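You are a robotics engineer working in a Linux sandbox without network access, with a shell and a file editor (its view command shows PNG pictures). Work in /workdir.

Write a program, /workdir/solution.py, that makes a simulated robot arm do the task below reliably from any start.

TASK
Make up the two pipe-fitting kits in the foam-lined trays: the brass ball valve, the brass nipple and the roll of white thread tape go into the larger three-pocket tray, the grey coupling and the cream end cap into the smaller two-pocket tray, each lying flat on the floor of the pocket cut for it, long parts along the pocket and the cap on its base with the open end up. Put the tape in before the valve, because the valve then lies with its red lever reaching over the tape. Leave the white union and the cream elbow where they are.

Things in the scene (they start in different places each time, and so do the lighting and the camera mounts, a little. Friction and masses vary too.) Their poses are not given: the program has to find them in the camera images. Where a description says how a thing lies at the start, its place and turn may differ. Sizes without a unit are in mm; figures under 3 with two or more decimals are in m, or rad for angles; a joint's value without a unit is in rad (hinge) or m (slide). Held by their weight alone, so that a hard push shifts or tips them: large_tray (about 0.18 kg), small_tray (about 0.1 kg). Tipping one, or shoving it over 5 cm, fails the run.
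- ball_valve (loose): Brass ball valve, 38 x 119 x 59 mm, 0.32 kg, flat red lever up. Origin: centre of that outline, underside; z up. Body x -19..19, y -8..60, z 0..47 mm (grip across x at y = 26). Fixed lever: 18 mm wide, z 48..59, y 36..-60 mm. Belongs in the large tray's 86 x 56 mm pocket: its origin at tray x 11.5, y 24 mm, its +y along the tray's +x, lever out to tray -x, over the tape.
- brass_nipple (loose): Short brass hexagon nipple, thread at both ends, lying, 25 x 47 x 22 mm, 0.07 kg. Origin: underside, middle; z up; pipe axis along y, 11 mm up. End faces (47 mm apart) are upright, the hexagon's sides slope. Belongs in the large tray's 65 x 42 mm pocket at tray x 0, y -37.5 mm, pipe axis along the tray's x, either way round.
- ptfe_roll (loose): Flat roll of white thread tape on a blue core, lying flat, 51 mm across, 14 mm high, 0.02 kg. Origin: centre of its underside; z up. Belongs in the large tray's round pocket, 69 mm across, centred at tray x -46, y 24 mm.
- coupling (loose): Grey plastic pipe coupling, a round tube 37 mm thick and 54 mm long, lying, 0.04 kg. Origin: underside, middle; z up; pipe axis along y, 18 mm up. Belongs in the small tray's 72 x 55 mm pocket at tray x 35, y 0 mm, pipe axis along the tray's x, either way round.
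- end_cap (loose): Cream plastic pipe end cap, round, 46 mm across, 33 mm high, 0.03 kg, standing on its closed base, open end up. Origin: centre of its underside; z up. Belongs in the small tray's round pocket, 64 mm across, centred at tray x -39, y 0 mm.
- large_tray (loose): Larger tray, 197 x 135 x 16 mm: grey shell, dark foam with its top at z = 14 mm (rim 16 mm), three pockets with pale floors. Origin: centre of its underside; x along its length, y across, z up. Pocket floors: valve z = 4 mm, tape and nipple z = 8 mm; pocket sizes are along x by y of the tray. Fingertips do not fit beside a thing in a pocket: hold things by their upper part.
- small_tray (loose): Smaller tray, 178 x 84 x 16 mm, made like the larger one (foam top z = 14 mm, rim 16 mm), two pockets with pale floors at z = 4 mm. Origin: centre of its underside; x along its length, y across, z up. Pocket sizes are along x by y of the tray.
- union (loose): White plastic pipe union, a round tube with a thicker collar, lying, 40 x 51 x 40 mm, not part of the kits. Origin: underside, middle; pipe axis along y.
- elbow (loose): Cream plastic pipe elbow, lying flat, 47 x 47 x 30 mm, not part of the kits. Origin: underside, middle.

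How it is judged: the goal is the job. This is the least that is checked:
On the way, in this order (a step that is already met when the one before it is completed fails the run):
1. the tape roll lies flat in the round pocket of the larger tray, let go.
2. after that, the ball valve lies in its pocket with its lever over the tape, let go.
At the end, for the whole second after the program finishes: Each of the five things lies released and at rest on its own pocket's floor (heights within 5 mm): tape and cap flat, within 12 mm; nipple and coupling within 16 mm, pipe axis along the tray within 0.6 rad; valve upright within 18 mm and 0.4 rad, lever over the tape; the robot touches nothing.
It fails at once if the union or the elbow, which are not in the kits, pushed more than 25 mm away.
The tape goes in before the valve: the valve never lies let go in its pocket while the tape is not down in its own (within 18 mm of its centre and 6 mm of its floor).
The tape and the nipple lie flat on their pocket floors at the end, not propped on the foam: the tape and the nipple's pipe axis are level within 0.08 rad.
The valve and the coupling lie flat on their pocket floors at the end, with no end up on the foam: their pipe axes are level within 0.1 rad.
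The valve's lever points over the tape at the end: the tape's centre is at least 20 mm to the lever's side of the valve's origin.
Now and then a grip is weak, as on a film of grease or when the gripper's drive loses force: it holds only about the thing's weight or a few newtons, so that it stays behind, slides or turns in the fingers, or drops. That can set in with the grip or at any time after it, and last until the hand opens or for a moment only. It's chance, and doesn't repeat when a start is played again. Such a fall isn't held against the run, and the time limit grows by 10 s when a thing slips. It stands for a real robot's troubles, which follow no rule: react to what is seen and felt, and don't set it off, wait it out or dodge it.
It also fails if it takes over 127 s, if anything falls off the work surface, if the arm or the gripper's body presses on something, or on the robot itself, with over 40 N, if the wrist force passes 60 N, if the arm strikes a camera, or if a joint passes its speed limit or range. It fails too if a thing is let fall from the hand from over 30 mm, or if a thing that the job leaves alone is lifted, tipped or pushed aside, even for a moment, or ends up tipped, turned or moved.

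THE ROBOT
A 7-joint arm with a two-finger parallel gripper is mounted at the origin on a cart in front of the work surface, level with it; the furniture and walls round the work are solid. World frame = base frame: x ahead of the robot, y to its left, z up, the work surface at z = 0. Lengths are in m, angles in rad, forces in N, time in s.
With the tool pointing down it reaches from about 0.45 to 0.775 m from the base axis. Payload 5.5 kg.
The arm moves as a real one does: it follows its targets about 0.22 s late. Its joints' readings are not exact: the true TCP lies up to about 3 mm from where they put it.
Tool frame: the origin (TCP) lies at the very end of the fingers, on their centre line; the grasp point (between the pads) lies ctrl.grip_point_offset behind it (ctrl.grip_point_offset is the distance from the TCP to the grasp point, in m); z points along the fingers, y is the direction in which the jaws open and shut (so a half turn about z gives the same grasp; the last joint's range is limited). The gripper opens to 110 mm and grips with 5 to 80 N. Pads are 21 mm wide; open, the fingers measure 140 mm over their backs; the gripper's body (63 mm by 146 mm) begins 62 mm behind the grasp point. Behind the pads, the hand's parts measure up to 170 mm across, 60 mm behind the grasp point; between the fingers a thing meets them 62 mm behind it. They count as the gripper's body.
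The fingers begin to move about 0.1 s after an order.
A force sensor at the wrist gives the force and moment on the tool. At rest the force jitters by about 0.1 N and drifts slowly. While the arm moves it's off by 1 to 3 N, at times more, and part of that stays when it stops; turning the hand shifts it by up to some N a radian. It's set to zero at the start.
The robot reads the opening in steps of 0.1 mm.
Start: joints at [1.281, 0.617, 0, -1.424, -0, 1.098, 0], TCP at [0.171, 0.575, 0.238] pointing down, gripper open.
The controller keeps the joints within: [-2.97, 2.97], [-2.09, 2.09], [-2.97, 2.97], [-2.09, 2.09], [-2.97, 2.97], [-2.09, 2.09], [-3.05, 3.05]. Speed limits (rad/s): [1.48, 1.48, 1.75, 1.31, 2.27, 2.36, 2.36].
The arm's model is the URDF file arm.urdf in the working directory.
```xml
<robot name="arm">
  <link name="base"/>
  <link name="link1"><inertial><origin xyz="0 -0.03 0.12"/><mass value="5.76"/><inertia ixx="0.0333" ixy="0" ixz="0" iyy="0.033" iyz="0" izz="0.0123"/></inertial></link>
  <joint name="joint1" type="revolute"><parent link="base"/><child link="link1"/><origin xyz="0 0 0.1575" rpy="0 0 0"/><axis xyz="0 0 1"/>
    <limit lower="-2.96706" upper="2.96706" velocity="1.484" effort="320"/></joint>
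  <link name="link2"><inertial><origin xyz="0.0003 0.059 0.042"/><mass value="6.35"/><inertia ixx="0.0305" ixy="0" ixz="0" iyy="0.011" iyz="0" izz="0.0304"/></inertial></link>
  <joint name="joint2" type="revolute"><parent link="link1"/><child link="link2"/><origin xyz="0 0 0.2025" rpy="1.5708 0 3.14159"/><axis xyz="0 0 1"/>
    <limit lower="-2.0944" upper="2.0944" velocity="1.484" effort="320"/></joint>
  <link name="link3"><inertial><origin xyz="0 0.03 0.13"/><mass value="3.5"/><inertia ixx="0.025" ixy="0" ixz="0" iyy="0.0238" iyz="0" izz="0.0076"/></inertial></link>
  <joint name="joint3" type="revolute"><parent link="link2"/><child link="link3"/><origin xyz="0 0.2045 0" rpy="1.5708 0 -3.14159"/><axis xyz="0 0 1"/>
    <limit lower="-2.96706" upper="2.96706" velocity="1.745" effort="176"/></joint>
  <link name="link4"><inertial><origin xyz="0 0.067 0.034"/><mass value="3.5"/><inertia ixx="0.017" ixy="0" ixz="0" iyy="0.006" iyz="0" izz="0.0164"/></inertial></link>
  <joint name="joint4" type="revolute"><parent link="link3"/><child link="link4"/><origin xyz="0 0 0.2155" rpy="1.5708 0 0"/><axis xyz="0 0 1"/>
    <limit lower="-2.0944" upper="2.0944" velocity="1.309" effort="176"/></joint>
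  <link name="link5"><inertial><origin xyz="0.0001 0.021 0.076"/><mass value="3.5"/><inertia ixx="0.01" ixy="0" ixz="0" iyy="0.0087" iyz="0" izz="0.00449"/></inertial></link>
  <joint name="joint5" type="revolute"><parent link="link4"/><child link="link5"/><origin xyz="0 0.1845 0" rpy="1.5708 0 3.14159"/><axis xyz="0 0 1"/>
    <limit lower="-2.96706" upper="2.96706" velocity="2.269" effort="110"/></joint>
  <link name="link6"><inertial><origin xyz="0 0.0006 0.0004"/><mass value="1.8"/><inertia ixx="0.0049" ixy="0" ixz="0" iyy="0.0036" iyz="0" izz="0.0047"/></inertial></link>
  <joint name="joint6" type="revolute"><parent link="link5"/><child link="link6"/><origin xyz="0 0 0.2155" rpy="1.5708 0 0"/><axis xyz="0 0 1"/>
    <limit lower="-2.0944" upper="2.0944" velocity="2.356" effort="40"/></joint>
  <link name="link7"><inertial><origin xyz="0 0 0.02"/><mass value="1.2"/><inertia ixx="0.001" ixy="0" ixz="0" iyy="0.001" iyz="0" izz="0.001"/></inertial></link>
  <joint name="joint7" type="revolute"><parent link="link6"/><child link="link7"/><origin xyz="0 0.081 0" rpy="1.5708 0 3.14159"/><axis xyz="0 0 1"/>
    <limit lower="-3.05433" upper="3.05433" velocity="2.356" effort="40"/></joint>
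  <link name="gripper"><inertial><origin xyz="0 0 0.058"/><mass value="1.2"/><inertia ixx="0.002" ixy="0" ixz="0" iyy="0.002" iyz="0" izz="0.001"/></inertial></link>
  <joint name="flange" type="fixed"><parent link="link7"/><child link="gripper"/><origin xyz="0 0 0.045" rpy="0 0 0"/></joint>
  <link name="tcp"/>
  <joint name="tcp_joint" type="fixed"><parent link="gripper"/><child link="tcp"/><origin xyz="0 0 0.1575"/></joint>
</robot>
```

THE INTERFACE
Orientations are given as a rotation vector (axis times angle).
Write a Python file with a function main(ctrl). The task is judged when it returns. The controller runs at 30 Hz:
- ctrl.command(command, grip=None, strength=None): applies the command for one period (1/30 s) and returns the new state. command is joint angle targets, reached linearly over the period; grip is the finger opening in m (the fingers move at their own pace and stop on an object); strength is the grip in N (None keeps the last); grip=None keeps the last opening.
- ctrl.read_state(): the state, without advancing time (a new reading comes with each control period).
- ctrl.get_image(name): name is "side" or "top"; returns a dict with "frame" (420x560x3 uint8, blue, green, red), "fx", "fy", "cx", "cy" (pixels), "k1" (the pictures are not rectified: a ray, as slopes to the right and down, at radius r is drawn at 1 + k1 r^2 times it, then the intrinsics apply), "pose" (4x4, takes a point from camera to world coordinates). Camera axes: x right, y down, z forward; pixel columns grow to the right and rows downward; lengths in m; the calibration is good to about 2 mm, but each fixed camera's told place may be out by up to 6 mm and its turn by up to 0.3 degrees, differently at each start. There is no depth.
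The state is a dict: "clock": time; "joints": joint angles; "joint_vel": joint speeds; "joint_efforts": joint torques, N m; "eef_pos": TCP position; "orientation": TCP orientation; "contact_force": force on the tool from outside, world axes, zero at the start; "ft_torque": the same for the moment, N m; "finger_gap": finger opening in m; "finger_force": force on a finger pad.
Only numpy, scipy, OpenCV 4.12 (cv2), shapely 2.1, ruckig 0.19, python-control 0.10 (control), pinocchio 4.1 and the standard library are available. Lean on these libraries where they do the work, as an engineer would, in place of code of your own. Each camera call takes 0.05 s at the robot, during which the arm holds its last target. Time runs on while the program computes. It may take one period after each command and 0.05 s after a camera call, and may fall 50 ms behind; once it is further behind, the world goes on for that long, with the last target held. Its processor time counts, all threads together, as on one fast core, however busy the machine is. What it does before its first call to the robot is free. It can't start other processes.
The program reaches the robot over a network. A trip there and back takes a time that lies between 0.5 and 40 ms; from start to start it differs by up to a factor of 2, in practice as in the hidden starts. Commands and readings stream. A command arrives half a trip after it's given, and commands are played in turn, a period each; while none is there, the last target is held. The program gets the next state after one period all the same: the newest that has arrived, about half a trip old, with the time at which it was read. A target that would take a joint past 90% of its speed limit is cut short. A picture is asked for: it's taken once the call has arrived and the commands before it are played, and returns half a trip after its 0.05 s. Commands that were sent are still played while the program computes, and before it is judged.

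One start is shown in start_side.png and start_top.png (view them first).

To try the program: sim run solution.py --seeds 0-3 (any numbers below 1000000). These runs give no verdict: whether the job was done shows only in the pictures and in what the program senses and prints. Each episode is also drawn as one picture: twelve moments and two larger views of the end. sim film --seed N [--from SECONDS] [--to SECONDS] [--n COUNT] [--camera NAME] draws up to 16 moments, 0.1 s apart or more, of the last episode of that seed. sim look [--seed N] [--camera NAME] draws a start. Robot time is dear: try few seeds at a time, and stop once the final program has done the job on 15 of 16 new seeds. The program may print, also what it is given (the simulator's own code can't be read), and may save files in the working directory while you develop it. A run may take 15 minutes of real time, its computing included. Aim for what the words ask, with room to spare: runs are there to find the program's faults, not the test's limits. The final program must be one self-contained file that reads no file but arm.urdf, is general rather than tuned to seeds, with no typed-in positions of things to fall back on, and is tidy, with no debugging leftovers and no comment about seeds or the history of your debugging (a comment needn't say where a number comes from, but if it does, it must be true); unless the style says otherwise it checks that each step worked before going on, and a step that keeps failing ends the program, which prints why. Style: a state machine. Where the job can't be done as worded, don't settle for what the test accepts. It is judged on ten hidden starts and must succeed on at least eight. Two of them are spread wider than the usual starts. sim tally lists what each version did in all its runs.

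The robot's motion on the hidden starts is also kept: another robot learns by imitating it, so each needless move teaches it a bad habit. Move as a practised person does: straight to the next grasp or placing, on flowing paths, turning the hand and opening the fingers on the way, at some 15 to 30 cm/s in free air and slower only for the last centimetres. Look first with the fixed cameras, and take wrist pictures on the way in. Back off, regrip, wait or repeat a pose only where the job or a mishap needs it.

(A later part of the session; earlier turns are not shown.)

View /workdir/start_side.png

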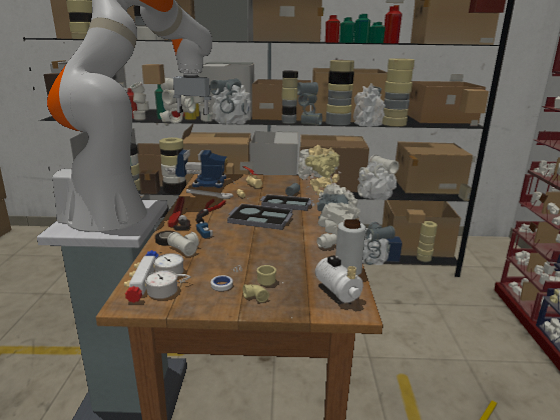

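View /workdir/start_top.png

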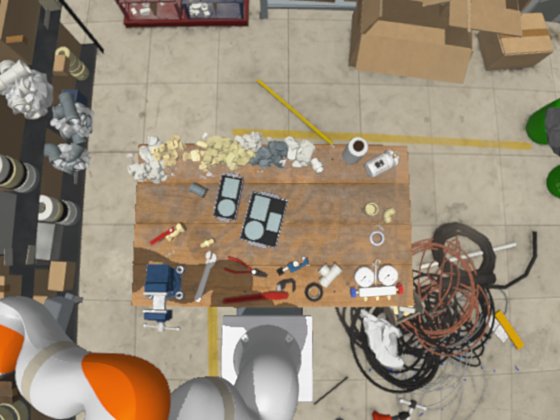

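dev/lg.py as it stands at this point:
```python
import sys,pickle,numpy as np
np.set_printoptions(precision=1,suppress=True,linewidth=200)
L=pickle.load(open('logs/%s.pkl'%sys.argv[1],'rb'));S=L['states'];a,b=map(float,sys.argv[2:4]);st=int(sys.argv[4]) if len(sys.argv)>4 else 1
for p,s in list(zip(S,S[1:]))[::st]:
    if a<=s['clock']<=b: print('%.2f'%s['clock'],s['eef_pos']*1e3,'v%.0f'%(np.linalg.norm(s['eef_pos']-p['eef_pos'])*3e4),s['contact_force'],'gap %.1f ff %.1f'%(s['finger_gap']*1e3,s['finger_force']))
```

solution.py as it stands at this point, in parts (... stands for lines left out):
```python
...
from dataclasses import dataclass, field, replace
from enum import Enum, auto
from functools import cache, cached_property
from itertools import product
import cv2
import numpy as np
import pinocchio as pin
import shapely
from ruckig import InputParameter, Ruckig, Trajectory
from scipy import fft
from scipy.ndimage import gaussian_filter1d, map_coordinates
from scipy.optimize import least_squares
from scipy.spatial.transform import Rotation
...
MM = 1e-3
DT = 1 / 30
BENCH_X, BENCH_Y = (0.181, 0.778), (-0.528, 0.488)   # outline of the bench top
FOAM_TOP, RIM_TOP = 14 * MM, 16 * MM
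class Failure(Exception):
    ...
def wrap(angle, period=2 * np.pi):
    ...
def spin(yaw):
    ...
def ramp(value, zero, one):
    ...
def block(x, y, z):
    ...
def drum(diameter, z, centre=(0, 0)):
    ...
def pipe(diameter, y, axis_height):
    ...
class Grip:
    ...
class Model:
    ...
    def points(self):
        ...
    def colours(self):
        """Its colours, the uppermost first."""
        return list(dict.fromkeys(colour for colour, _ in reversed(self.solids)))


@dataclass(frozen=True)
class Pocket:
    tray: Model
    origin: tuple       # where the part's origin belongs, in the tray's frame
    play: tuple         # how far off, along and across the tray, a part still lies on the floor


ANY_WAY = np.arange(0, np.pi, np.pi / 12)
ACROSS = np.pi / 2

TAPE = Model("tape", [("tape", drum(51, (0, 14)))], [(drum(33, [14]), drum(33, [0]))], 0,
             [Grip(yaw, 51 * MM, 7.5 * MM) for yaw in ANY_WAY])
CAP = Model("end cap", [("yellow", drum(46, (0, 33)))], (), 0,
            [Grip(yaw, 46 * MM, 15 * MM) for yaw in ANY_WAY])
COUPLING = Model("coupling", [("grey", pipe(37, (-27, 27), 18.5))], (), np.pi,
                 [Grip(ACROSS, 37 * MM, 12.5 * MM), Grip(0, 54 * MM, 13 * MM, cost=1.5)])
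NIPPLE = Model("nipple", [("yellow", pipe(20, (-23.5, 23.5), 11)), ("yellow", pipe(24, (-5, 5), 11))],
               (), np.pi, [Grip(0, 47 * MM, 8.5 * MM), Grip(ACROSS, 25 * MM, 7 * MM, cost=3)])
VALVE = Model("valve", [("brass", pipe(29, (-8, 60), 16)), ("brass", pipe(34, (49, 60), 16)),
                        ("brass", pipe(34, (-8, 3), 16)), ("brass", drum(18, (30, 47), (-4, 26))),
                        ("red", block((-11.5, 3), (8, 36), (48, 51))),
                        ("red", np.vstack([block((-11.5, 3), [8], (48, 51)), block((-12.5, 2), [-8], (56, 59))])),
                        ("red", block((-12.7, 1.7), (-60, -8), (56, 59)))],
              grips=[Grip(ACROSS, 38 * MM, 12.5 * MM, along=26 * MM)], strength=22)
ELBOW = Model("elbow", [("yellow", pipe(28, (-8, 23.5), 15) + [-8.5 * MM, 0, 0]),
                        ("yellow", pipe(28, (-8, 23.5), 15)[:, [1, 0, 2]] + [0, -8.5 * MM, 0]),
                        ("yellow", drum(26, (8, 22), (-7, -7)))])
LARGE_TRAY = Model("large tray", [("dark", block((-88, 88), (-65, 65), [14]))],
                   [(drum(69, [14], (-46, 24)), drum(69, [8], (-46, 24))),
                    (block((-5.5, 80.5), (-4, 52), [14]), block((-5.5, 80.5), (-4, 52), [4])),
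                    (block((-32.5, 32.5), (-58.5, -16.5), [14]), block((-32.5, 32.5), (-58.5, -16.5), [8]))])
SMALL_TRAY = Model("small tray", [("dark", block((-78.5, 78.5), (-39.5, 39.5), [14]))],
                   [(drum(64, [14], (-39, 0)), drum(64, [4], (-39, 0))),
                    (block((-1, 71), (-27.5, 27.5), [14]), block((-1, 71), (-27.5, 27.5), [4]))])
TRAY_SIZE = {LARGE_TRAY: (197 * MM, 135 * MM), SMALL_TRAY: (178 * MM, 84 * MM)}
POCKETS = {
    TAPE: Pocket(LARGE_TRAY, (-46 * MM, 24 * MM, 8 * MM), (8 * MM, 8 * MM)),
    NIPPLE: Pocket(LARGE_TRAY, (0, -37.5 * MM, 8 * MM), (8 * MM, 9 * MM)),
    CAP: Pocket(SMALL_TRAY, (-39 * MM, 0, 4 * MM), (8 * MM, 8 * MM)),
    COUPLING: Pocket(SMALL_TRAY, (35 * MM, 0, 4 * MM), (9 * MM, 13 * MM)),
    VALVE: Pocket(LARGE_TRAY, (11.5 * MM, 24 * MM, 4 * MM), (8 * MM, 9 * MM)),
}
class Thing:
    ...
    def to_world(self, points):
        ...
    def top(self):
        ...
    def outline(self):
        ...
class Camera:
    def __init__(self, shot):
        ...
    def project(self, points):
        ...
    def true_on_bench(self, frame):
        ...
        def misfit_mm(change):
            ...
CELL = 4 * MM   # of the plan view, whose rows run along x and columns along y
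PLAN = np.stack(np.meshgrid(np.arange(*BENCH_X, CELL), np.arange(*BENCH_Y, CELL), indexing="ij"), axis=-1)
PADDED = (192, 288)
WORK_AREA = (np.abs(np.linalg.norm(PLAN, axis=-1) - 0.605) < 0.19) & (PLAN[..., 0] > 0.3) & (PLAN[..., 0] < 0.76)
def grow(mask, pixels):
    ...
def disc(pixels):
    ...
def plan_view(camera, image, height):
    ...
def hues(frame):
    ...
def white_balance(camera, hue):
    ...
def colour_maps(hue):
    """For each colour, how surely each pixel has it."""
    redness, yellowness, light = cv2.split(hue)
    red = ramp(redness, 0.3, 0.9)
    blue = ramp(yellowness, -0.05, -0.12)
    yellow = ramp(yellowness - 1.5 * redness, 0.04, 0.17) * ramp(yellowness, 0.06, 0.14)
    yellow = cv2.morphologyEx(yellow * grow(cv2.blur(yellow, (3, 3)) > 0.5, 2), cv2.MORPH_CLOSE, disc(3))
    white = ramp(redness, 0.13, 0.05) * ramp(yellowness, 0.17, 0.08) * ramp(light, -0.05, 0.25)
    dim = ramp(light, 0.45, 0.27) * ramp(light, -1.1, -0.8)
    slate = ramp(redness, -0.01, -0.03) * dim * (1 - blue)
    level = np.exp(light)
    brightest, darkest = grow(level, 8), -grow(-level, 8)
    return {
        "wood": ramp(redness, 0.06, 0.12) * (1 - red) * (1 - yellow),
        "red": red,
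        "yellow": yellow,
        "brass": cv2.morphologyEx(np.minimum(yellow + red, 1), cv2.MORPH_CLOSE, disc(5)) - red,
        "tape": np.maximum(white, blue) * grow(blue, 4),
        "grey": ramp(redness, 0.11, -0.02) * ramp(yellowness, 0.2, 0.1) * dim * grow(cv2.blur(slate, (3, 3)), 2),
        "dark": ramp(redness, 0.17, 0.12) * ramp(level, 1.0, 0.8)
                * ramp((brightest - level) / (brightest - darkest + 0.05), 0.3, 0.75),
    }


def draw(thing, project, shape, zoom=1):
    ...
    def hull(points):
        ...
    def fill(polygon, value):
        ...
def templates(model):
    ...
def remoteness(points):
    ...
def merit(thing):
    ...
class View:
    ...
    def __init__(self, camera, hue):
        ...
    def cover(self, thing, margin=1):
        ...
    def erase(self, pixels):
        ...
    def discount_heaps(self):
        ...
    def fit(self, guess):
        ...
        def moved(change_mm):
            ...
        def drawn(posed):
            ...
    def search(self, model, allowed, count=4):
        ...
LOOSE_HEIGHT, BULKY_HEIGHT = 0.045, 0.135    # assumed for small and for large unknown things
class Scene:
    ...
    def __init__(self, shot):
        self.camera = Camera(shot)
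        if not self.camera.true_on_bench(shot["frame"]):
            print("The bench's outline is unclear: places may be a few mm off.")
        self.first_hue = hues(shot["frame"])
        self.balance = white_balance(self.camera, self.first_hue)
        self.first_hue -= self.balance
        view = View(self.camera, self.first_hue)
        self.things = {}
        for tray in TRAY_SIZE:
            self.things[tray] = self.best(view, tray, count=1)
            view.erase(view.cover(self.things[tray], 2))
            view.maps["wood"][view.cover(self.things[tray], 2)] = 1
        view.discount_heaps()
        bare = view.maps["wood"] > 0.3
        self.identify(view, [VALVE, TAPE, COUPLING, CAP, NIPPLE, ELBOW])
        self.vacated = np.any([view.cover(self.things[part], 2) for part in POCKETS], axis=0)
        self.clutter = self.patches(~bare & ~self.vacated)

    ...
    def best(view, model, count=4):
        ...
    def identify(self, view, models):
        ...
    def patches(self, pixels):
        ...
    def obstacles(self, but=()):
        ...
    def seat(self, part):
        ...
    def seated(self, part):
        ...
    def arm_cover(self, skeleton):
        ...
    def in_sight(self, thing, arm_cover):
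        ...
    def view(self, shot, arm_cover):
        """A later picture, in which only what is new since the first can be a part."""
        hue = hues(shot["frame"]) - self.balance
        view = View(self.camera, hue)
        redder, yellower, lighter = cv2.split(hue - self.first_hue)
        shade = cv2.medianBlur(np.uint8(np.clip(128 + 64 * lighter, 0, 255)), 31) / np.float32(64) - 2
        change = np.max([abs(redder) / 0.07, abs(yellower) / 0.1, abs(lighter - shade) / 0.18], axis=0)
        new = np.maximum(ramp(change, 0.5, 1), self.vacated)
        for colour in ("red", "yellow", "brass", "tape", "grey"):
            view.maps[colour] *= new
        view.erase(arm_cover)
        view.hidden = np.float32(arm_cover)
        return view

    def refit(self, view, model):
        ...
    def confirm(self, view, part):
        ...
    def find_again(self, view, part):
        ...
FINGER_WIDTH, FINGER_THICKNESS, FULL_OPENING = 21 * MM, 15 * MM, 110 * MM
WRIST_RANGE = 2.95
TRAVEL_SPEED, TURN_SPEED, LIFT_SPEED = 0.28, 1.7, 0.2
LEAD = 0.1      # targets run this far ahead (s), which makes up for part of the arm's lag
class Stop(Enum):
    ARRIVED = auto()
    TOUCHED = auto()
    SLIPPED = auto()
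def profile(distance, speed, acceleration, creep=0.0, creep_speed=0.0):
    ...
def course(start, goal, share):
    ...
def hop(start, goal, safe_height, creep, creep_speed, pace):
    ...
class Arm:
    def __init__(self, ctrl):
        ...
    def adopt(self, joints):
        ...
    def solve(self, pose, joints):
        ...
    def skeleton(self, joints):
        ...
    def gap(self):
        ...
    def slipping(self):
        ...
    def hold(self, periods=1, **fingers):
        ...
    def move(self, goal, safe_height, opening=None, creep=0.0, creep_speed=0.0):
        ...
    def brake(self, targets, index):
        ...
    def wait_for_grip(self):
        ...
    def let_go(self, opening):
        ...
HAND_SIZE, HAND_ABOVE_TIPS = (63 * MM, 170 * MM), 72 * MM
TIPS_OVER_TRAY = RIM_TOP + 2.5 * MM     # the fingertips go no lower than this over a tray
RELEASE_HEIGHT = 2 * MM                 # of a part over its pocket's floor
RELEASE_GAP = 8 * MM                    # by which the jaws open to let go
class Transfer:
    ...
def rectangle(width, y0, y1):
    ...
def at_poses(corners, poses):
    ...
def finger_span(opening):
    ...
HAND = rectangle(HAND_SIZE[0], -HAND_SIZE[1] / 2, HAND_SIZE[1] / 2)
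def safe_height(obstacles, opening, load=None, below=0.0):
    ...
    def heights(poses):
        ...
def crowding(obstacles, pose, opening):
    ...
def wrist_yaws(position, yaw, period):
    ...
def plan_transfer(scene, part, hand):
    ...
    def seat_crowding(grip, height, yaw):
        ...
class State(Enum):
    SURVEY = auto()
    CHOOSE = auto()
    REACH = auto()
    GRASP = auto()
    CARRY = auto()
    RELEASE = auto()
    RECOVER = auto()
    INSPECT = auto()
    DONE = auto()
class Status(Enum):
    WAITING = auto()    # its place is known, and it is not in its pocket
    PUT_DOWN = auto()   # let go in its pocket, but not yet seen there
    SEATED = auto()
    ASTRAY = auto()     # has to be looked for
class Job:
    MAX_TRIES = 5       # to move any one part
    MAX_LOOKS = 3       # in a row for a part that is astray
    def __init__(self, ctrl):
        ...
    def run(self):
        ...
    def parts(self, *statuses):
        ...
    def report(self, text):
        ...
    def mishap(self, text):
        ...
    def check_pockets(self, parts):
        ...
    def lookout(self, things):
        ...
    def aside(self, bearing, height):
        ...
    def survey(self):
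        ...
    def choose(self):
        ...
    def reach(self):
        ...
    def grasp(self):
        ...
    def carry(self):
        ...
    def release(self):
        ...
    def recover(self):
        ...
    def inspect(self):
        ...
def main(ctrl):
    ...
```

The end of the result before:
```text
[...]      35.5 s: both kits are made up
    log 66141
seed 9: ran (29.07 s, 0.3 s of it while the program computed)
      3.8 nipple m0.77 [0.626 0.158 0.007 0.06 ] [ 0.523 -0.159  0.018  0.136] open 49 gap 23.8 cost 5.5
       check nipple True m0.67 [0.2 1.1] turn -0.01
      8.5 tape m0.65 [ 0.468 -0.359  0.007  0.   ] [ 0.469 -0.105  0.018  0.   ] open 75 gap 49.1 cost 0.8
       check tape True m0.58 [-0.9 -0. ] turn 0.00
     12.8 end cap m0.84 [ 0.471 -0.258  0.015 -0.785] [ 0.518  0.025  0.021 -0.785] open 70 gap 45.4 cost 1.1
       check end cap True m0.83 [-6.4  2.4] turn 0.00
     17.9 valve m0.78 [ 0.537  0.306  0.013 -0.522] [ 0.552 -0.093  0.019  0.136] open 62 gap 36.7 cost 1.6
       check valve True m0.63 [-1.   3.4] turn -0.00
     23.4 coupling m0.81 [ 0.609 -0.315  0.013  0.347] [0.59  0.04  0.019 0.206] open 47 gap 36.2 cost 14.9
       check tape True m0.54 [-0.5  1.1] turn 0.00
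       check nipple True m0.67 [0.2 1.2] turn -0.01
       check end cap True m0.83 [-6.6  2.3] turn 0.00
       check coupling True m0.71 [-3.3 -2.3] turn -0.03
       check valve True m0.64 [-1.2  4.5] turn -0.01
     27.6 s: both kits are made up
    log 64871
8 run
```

```bash
cd /workdir; python3 dev/lg.py 67269 25.3 28.4 3; python3 dev/lg.py 64871 12.5 15.8 2; python3 dev/lg.py 76932 24.9 25.6 2; cat > dev/crop.py <<'E'
import sys,pickle,numpy as np,cv2
sys.path.insert(0,'.');from solution import *
o=[]
for k in sys.argv[1:]:
    L=pickle.load(open('logs/%s.pkl'%k,'rb'));sh=[s for s in L['shots'] if s[0]=='top'];sc=Scene(sh[0][2]);row=[]
    for tr in TRAY_SIZE:
        lo=sc.camera.project(sc.things[tr].position).astype(int)-32
        for s in (sh[0],sh[-1]): row.append(cv2.resize(s[2]['frame'][lo[1]:lo[1]+64,lo[0]:lo[0]+64],None,fx=7,fy=7,interpolation=cv2.INTER_CUBIC))
    o.append(np.hstack(row))
cv2.imwrite('/tmp/a.png',np.vstack(o))
E
python3 dev/crop.py 66141 64871 76932 90660
```

View /tmp/a.png

```text
25.32 [620.  293.1  12.6] v1 [ 0.5 -0.6 -0. ] gap 41.1 ff 0.0
25.43 [620.1 293.1  12.6] v0 [ 0.3 -0.7  0.9] gap 36.5 ff 13.7
25.52 [620.1 293.1  12.6] v0 [ 0.2 -0.7  1.1] gap 36.5 ff 13.7
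25.62 [620.  293.1  12.8] v5 [ 0.4 -0.5 -1. ] gap 36.5 ff 13.7
25.73 [619.9 293.   15.8] v48 [ 1.   0.1 -2. ] gap 35.8 ff 14.1
25.82 [619.8 293.   25.7] v125 [ 0.4 -0.6 -2. ] gap 35.8 ff 14.0
25.93 [620.  293.   42.1] v178 [-0.1  0.2 -0.5] gap 35.8 ff 14.0
26.02 [620.1 292.   60.4] v180 [0.2 0.4 1.2] gap 35.8 ff 14.0
26.12 [620.2 286.9  74.9] v142 [-0.5  1.6  2.1] gap 35.8 ff 14.0
26.23 [620.1 275.5  82.2] v146 [0.2 1.7 1.4] gap 35.8 ff 14.0
26.32 [619.8 257.2  84.3] v205 [0.6 2.  0.1] gap 35.8 ff 14.0
26.43 [619.6 233.1  84.8] v256 [ 1.3  0.1 -2.2] gap 35.8 ff 14.0
26.52 [619.4 206.1  84.9] v274 [ 0.8  0.5 -1.7] gap 35.8 ff 14.0
26.62 [619.1 178.3  85. ] v278 [ 0.7  0.  -1.9] gap 35.8 ff 14.0
26.73 [618.8 150.4  85. ] v279 [-0.6 -1.9 -0.6] gap 35.8 ff 14.0
26.82 [618.4 122.4  85. ] v280 [-0.5 -1.4 -0.6] gap 35.8 ff 14.0
26.93 [618.1  94.5  84.9] v278 [ 0.5 -0.   0.3] gap 35.8 ff 14.0
27.02 [617.8  68.1  83.6] v255 [ 1.7 -1.  -0.2] gap 35.8 ff 14.0
27.12 [617.6  46.1  77.8] v215 [ 1.1 -2.3  1.8] gap 35.8 ff 14.0
27.23 [617.3  30.5  66.5] v184 [ 0.5 -0.8  1.1] gap 35.8 ff 14.0
27.32 [617.   21.7  52.8] v151 [ 0.9 -0.7 -0.8] gap 35.8 ff 14.0
27.43 [616.8  18.4  41.3] v105 [ 0.5 -0.3 -2.1] gap 35.8 ff 14.0
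27.52 [616.7  17.6  34. ] v60 [ 0.1 -0.1 -0.8] gap 35.8 ff 14.0
27.62 [616.8  17.4  29.2] v44 [ 0.2 -0.6 -0.3] gap 35.8 ff 14.0
27.73 [616.8  17.3  25. ] v41 [ 0.6 -0.2 -0.2] gap 35.8 ff 14.0
27.82 [616.8  17.3  21.2] v35 [ 0.3 -0.3 -1.2] gap 35.8 ff 14.0
27.93 [616.8  17.3  19.3] v10 [-2.6 -0.2 14.4] gap 35.8 ff 14.1
28.02 [616.9  17.3  19.3] v3 [-2.4 -0.5 11.6] gap 35.8 ff 14.1
28.12 [616.8  17.3  19.6] v3 [ 0.1 -0.4 -0.2] gap 35.8 ff 14.0
28.23 [616.8  17.3  19.9] v3 [ 0.5 -0.3  0.1] gap 42.4 ff 0.0
28.32 [616.8  17.3  20.1] v2 [ 0.5 -0.3 -0.2] gap 44.7 ff 0.0
12.62 [ 471.2 -257.6   15.1] v2 [-0.3 -0.3 -0.2] gap 58.4 ff 0.0
12.68 [ 471.2 -257.6   15.1] v1 [-0.7 -0.4  1.5] gap 45.4 ff 14.0
12.75 [ 471.2 -257.6   15.1] v0 [-0.9 -0.2  2.3] gap 45.4 ff 14.0
12.82 [ 471.2 -257.6   15.1] v0 [-1.1 -0.2  2.6] gap 45.4 ff 14.0
12.88 [ 471.2 -257.6   15.1] v0 [-0.9 -0.2  2.4] gap 45.4 ff 14.0
12.95 [ 471.2 -257.6   15.2] v4 [-0.6 -0.5 -0.7] gap 45.4 ff 14.0
13.02 [ 471.1 -257.6   16.5] v25 [-0.1 -0.5 -1.9] gap 45.4 ff 14.0
13.08 [ 471.1 -257.5   20.1] v65 [-0.8  0.3 -2.4] gap 45.4 ff 14.0
13.15 [ 471.1 -257.1   26.7] v110 [-1.5 -1.2 -1.7] gap 45.4 ff 14.0
13.22 [ 471.4 -255.6   35.6] v144 [-1.5 -2.8 -0.8] gap 45.4 ff 14.0
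13.28 [ 472.2 -252.    45.5] v162 [-0.4 -2.1  0.8] gap 45.4 ff 14.0
13.35 [ 473.3 -245.6   54.6] v170 [-1.  -2.9  0.3] gap 45.4 ff 14.0
13.42 [ 475.  -236.3   61.4] v179 [-1.6 -1.8  1. ] gap 45.4 ff 14.0
13.48 [ 477.1 -224.    65.2] v205 [-1.2 -0.4 -0.2] gap 45.4 ff 14.0
13.55 [ 479.6 -208.9   66.9] v239 [-0.6 -0.3  0.3] gap 45.4 ff 14.0
13.62 [ 482.4 -191.9   67.5] v263 [-0.1 -0.3 -0.5] gap 45.4 ff 14.0
13.68 [ 485.4 -174.1   67.8] v274 [-0.3 -0.4 -0.4] gap 45.4 ff 14.0
13.75 [ 488.4 -155.9   67.9] v277 [-0.1  0.5 -1.1] gap 45.4 ff 14.0
13.82 [ 491.4 -137.6   68. ] v279 [-0.9  0.7 -1.2] gap 45.4 ff 14.0
13.88 [ 494.4 -119.2   68. ] v279 [-0.4 -0.1  0.4] gap 45.4 ff 14.0
13.95 [ 497.5 -100.8   68. ] v279 [-0.1 -0.3  0.6] gap 45.4 ff 14.0
14.02 [500.5 -82.4  68. ] v280 [-1.6 -0.3  0.5] gap 45.4 ff 14.0
14.08 [503.5 -64.   68. ] v279 [-1.4  0.9  1. ] gap 45.4 ff 14.0
14.15 [506.5 -45.8  67.8] v275 [-0.7  0.5  0.3] gap 45.4 ff 14.0
14.22 [509.4 -28.5  66.8] v260 [-1.6  0.3  0.9] gap 45.4 ff 14.0
14.28 [511.9 -12.9  64. ] v233 [-0.5  1.3  0.1] gap 45.4 ff 14.0
14.35 [514.   0.  59.] v203 [0.4 1.5 0.2] gap 45.4 ff 14.0
14.42 [515.5  10.1  52.7] v172 [ 0.6  1.7 -0.8] gap 45.4 ff 14.0
14.48 [516.6  17.2  46.2] v137 [-0.1  1.5 -1.1] gap 45.4 ff 14.0
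14.55 [517.2  21.5  40.6] v94 [ 0.8  1.6 -1.1] gap 45.4 ff 14.0
14.62 [517.4  23.5  36.4] v63 [ 0.  -0.  -1.3] gap 45.4 ff 14.0
14.68 [517.5  24.3  33.2] v47 [-0.5 -0.3 -0.6] gap 45.4 ff 14.0
14.75 [517.6  24.6  30.3] v43 [-0.5 -0.5 -0.6] gap 45.4 ff 14.0
14.82 [517.6  24.7  27.5] v41 [-0.4 -0.5  0.1] gap 45.4 ff 14.0
14.88 [517.6  24.8  24.9] v39 [-0.4 -0.1 -0.5] gap 45.4 ff 14.0
14.95 [517.6  24.8  22.8] v28 [-0.1 -0.4 -1. ] gap 45.4 ff 14.0
15.02 [517.6  24.8  21.7] v13 [-0.1  0.1 -0.6] gap 45.4 ff 14.0
15.08 [517.6  24.8  21.3] v5 [-0.5  0.1 -0.8] gap 45.4 ff 14.0
15.15 [517.6  24.8  21.1] v2 [-0.2 -0.  -0. ] gap 48.2 ff 0.0
15.22 [517.7  24.8  21.1] v1 [-0.3 -0.2 -0. ] gap 52.6 ff 0.0
15.28 [517.7  24.8  21. ] v0 [-0.2 -0.2 -0.1] gap 53.7 ff 0.0
15.35 [517.7  24.8  21. ] v0 [-0.4 -0.1 -0.2] gap 53.9 ff 0.0
15.42 [517.6  24.8  21.2] v5 [-0.5 -0.1 -0.8] gap 54.0 ff 0.0
15.48 [517.6  24.8  22.5] v25 [-0.6 -0.6 -1.5] gap 54.0 ff 0.0
15.55 [517.5  24.9  26.1] v66 [-0.4 -0.3 -2.5] gap 54.0 ff 0.0
15.62 [517.5  25.2  32.9] v114 [-1.1 -0.8 -1.1] gap 54.0 ff 0.0
15.68 [517.7  26.8  42.4] v152 [-0.8 -1.1 -0.9] gap 54.0 ff 0.0
15.75 [518.1  30.5  53. ] v175 [-1.3 -1.8  1. ] gap 59.3 ff 0.0
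24.91 [580.7 178.   12.6] v2 [ 0.1 -6.5 -0.9] gap 42.5 ff 6.0
24.98 [580.7 178.   12.6] v1 [-0.4 -0.5  1.3] gap 36.9 ff 22.0
25.04 [580.7 178.   12.6] v0 [-0.8 -0.4  1.7] gap 36.9 ff 22.0
25.11 [580.7 178.   12.5] v0 [ 0.1 -0.7  0.1] gap 36.9 ff 22.0
25.18 [580.7 178.   12.6] v1 [-0.1 -0.8 -0.7] gap 37.1 ff 12.2
25.24 [580.6 178.   13.1] v12 [ 0.2 -1.1 -1.4] gap 37.0 ff 11.8
25.31 [580.6 177.9  15.4] v44 [ 0.4 -2.5 -4.3] gap 35.4 ff 12.4
25.38 [580.5 178.   20.5] v88 [-1.  1. -2.] gap 35.1 ff 11.6
25.44 [580.7 178.   28.6] v134 [-0.3 -1.4  6.2] gap 26.6 ff 11.6
25.51 [580.6 177.4  38.2] v147 [-0.7 -1.2  8.9] gap 18.5 ff 11.7
25.57 [580.2 176.7  47.3] v132 [-0.3 -0.6 -0.2] gap 17.6 ff 11.6
```

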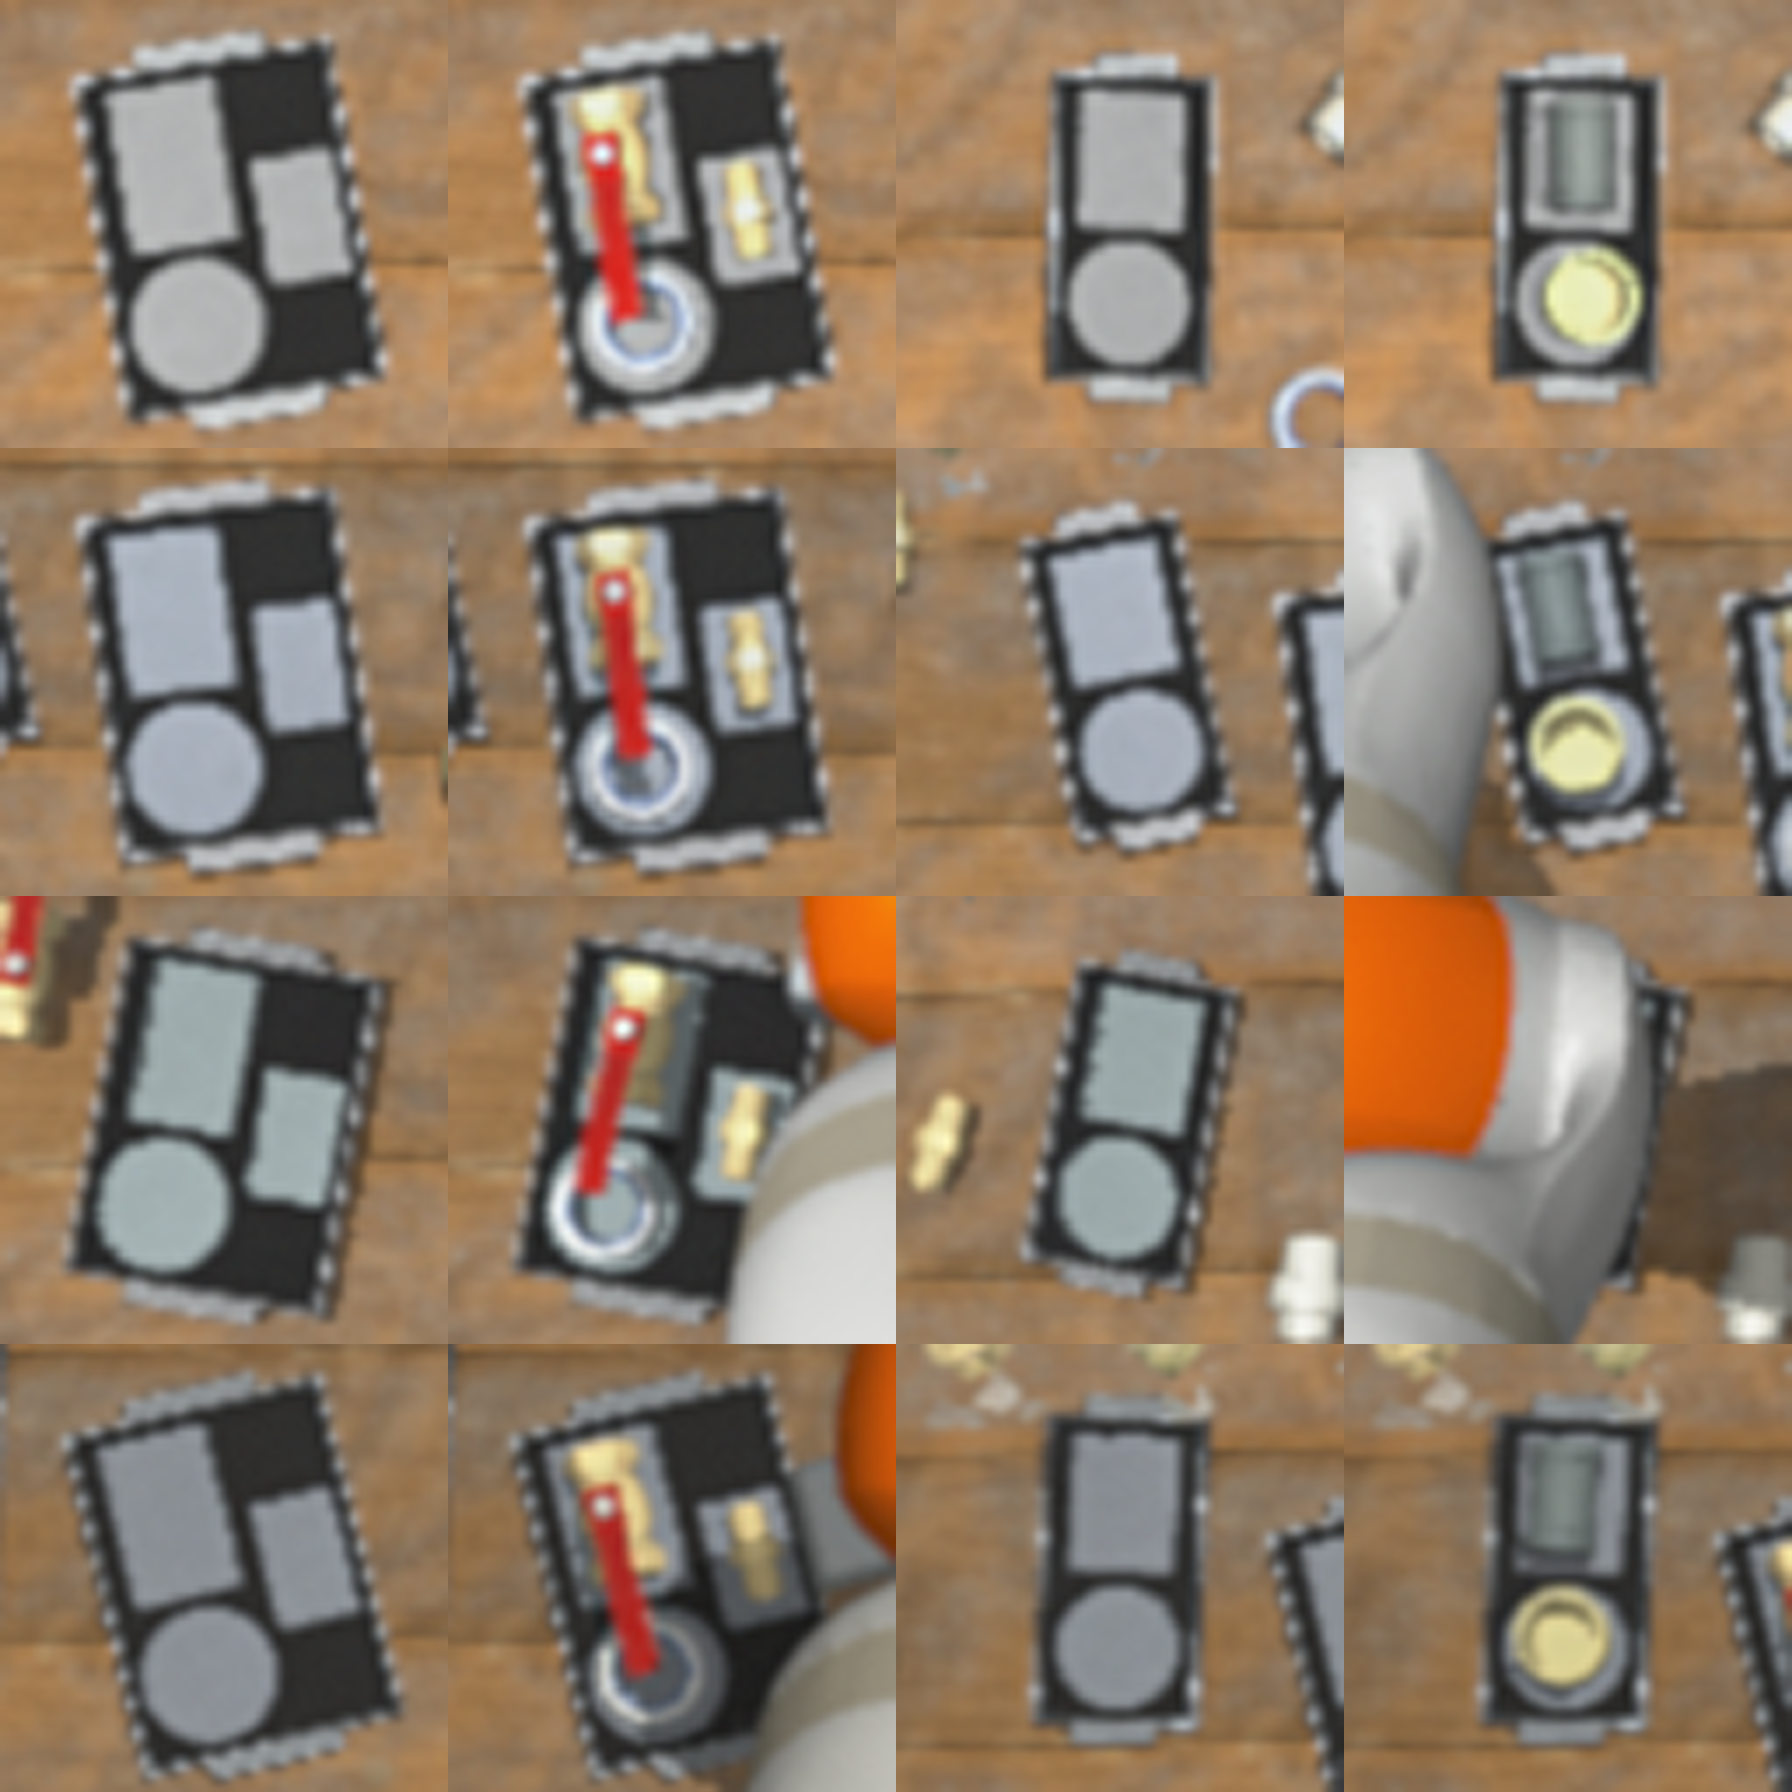

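```bash
cd /workdir; cat > dev/exp.py <<'E'

def main(ctrl):
    c=_Ctrl(ctrl);job=Job(c);job.survey();im=[]
    def snap(): 
        d=ctrl.get_image('side');p=Camera(d).project(job.scene.seat(CAP).position if im[1:] else job.transfer.pick[:3]).astype(int)
        im.append(cv2.resize(d['frame'][p[1]-35:p[1]+15,p[0]-22:p[0]+22],None,fx=7,fy=7,interpolation=cv2.INTER_CUBIC))
    job.transfer=plan_transfer(job.scene,CAP,job.arm.pose)
    job.reach();snap();job.grasp();snap();r=job.carry();snap()
    job.release();snap();job.arm.hold(15);snap();job.inspect();snap()
    cv2.imwrite('/workdir/logs/cap%d.png'%len([f for f in __import__('os').listdir('/workdir/logs') if f[:3]=='cap']),np.hstack(im))
E
cat solution.py dev/trace.py dev/exp.py > dev/run2.py; sim run dev/run2.py --seeds 2 | grep -v -e peaks -e printed -e drawn;sim run dev/run2.py --seeds 8-9 | grep -v -e peaks -e printed -e drawn; python3 -c "
import cv2,glob,numpy as np
cv2.imwrite('/tmp/a.png',np.vstack([cv2.imread(f) for f in sorted(glob.glob('logs/cap*'))]))"
```

View /tmp/a.png

```text
seed 2: ran (10.32 s, 0.55 s of it while the program computed)
      3.5 end cap m0.87 [0.477 0.338 0.015 1.309] [ 0.519 -0.188  0.021  1.309] open 70 gap 45.1 cost 0.7
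       check end cap False m0.83 [6.8 4.2] turn 0.00
      8.8 s: the end cap is not seen lying in its pocket
       found ('end cap', array([ 0.521, -0.195,  0.008]), np.float64(0.0), 0.84)
1 run
seed 8: ran (10.57 s, 0.82 s of it while the program computed)
      4.1 end cap m0.84 [0.531 0.218 0.015 1.309] [ 0.442 -0.209  0.021  1.309] open 70 gap 45.1 cost 0.7
       check end cap True m0.87 [6.6 2.9] turn 0.00
seed 9: ran (12.34 s, 1.13 s of it while the program computed)
      6.2 end cap m0.84 [ 0.471 -0.258  0.015  1.047] [0.518 0.025 0.021 1.047] open 70 gap 45.1 cost 0.8
       check end cap True m0.82 [-2.9  4.4] turn 0.00
2 run
```

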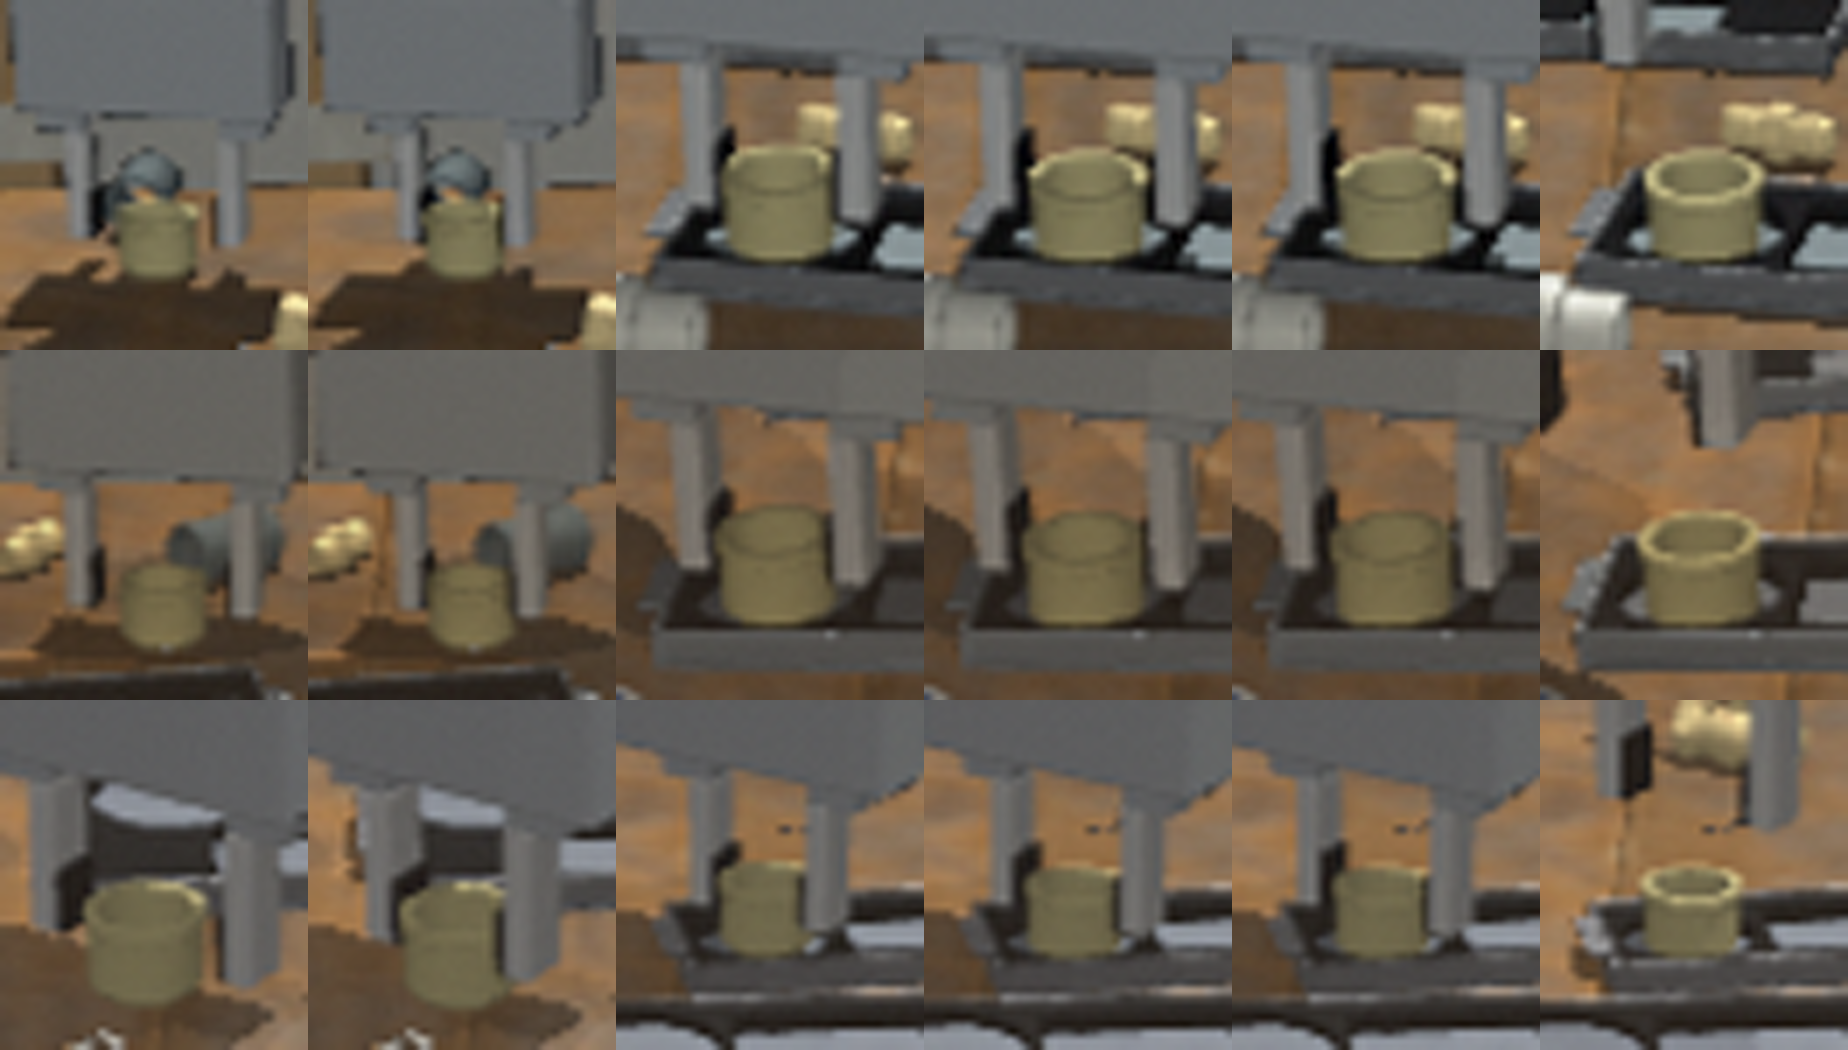

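```bash
cd /workdir; sed -i 's/blue = ramp(yellowness, -0.05, -0.12)/blue = ramp(yellowness, -0.03, -0.08)/' solution.py; cat > dev/t6.py <<'E'
import sys,pickle,time; sys.path.insert(0,'.')
from solution import *
S=pickle.load(open('set.pkl','rb'));V=[]
for s in range(60):
    sc=Scene(S[s]);v=View(sc.camera,sc.first_hue);V.append((v,sc.things))
def tune(M,mk,p):
    W=[(v,t[M]) for v,t in V if t[M].position[0]<.62]
    def sc(p):
        m=mk(*p);return np.mean([v.fit(replace(b,model=m)).match for v,b in W])
    p=np.array(p,float);best=sc(p);print(M.name,best)
    for st in (2,1,1):
        for i in range(len(p)):
            for sg in (1,-1):
                while 1:
                    q=p.copy();q[i]+=sg*st;s=sc(q)
                    if s>best+5e-4: p,best=q,s
                    else: break
    print(p,best)
tune(CAP,lambda a,b,h:Model('',[('yellow',np.vstack([drum(a,[0]),drum(b,[h])]))],(),0),[46,46,33])
tune(TAPE,lambda a,b,h:Model('',[('tape',drum(a,[0,h]))],[(drum(b,[h]),drum(b,[0]))],0),[51,33,14])
tune(COUPLING,lambda a,b:Model('',[('grey',pipe(a,(-b/2,b/2),18.5))],(),np.pi),[37,54])
tune(NIPPLE,lambda a,b,c:Model('',[('yellow',pipe(a,(-b/2,b/2),11)),('yellow',pipe(c,(-5,5),11))],(),np.pi),[20,47,24])
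E
python3 dev/t6.py
```

```text
end cap 0.8659671812641377
[46. 49. 27.] 0.8755307817945674
tape 0.7013979059345318
[53. 32. 11.] 0.7111675851749923
coupling 0.790670189451664
[32. 53.] 0.8526394443309053
nipple 0.7809798248270725
[17. 47. 22.] 0.8178596255627084
```

```bash
cd /workdir; python3 - <<'E'
s=open('solution.py').read()
s=s.replace('pipe(37, (-27, 27), 18.5)','pipe(34, (-27, 27), 18.5)').replace('pipe(20, (-23.5, 23.5), 11)','pipe(18, (-23.5, 23.5), 11)').replace('pipe(24, (-5, 5), 11)','pipe(23, (-5, 5), 11)')
s=s.replace('''        for colour in ("red", "yellow", "brass", "tape", "grey"):
            view.maps[colour] *= new
''','''        view.maps["red"] *= new
        new *= 1 - self.foam * ramp(lighter - shade, 0.9, 0.3)
        view.maps["tape"] = np.maximum(view.maps["tape"], view.maps["white"] * ramp(lighter - shade, 0.06, 0.16))
        for colour in ("yellow", "brass", "tape", "grey"):
            view.maps[colour] *= new
''')
s=s.replace('''        self.things = {}
''','''        self.things, self.foam = {}, 0
''').replace('''            view.erase(view.cover(self.things[tray], 2))
            view.maps["wood"][view.cover(self.things[tray], 2)] = 1
''','''            cover = view.cover(self.things[tray], 2)
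            self.foam += view.maps["dark"] * cover
            view.erase(cover)
            view.maps["wood"][cover] = 1
''')
s=s.replace('''    white = ramp(redness, 0.13, 0.05) * ramp(yellowness, 0.17, 0.08) * ramp(light, -0.05, 0.25)
''','''    white = ramp(redness, 0.13, 0.05) * ramp(yellowness, 0.17, 0.08)
''').replace('''        "tape": np.maximum(white, blue) * grow(blue, 4),''','''        "white": white,
        "tape": np.maximum(white * ramp(light, -0.05, 0.25), blue) * grow(blue, 4),''')
open('solution.py','w').write(s)
E
cat > dev/reg.py <<'E'
import sys,pickle,glob,numpy as np,cv2
sys.path.insert(0,'.');from solution import *
np.set_printoptions(precision=2,suppress=True,linewidth=200)
class Cc:
    def read_state(s): return dict(joints=np.zeros(7))
arm=Arm(Cc());A=[];B=[];N=[];P=list(POCKETS)
for f in sorted(glob.glob('logs/*.pkl')):
    L=pickle.load(open(f,'rb'));sh=[s for s in L['shots'] if s[0]=='top'];sc=Scene(sh[0][2]);S=L['states'];init=dict(sc.things)
    held=np.array([s['finger_force']>3 and s['finger_gap']>.02 for s in S]).astype(int);on=np.where(np.diff(held)>0)[0]+1;off=np.where(np.diff(held)<0)[0]
    def pose(s): arm.adopt(s['joints']);return arm.pose
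    for p in P: sc.things[p]=sc.seat(p)
    for i,p in enumerate(P):
        g=np.array([0,p.grips[0].along,0]);ev=[(a,b) for a,b in zip(on,off) if np.linalg.norm(S[a]['eef_pos'][:2]-init[p].to_world(g)[:2])<.015]
        if len(ev)!=1: continue
        a,b=ev[0];pk,pl=pose(S[a+3]),pose(S[b])
        if np.linalg.norm(pl[:2]-sc.seat(p).to_world(g)[:2])>.01: continue
        for n,st,im in sh[1:]:
            cov=sc.arm_cover(arm.skeleton(st['joints']))
            if st['clock']>S[b]['clock'] and sc.in_sight(sc.seat(p),cov):
                t=sc.refit(sc.view(im,cov),p);r=(t.to_world(g)[:2]-pl[:2])
                u1,u2=spin(pk[3])[:2,0],spin(pl[3])[:2,0];r=(r-u2*(u1@(init[p].to_world(g)[:2]-pk[:2])))*1e3
                sl=lambda q:(q[:2]-sc.camera.position[:2])/1.34
                M=np.zeros((2,8));Q=np.outer(u2,u1)
                M[:,:2]=np.eye(2)-Q;M[:,3+i]=sl(pl)-Q@sl(pk)
                A.append(M);B.append(r);N.append((f[5:10],p.name,round(t.match,2)));break
A=np.array(A);B=np.array(B);x=np.linalg.lstsq(A.reshape(-1,8),B.ravel(),rcond=None)[0];print('offset',x[:2],'height bias',dict(zip([p.name for p in P],x[3:].round(1))))
R=B-A@x
for p in P:
    k=[n[1]==p.name for n in N];print(p.name,'rms',np.sqrt((B[k]**2).mean(0)),'->',R[k].std(0),R[k].mean(0),'max',np.abs(B[k]).max(0),'match',sorted(n[2] for n in N if n[1]==p.name)[:6])
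E
python3 dev/reg.py
```

```text
offset [0.73 1.85] height bias {'tape': np.float64(4.0), 'nipple': np.float64(6.1), 'end cap': np.float64(16.5), 'coupling': np.float64(-0.5), 'valve': np.float64(4.9)}
tape rms [1.05 1.77] -> [0.8  0.81] [0.63 0.16] max [1.75 3.69] match [0.39, 0.41, 0.49, 0.5, 0.51, 0.54]
nipple rms [2.   1.44] -> [0.56 0.9 ] [ 0.73 -0.  ] max [2.69 3.09] match [0.67, 0.69, 0.71, 0.72, 0.72, 0.73]
end cap rms [2.46 3.68] -> [0.71 0.8 ] [-0.    0.34] max [4.94 5.67] match [0.84, 0.85, 0.85, 0.86, 0.86, 0.87]
coupling rms [2.99 2.52] -> [1.94 1.94] [-0.54 -0.  ] max [5.51 5.66] match [0.56, 0.58, 0.64, 0.72, 0.73, 0.75]
valve rms [2.72 1.37] -> [0.87 0.34] [-0.11 -0.68] max [4.52 1.96] match [0.63, 0.64, 0.65, 0.67, 0.68, 0.71]
```

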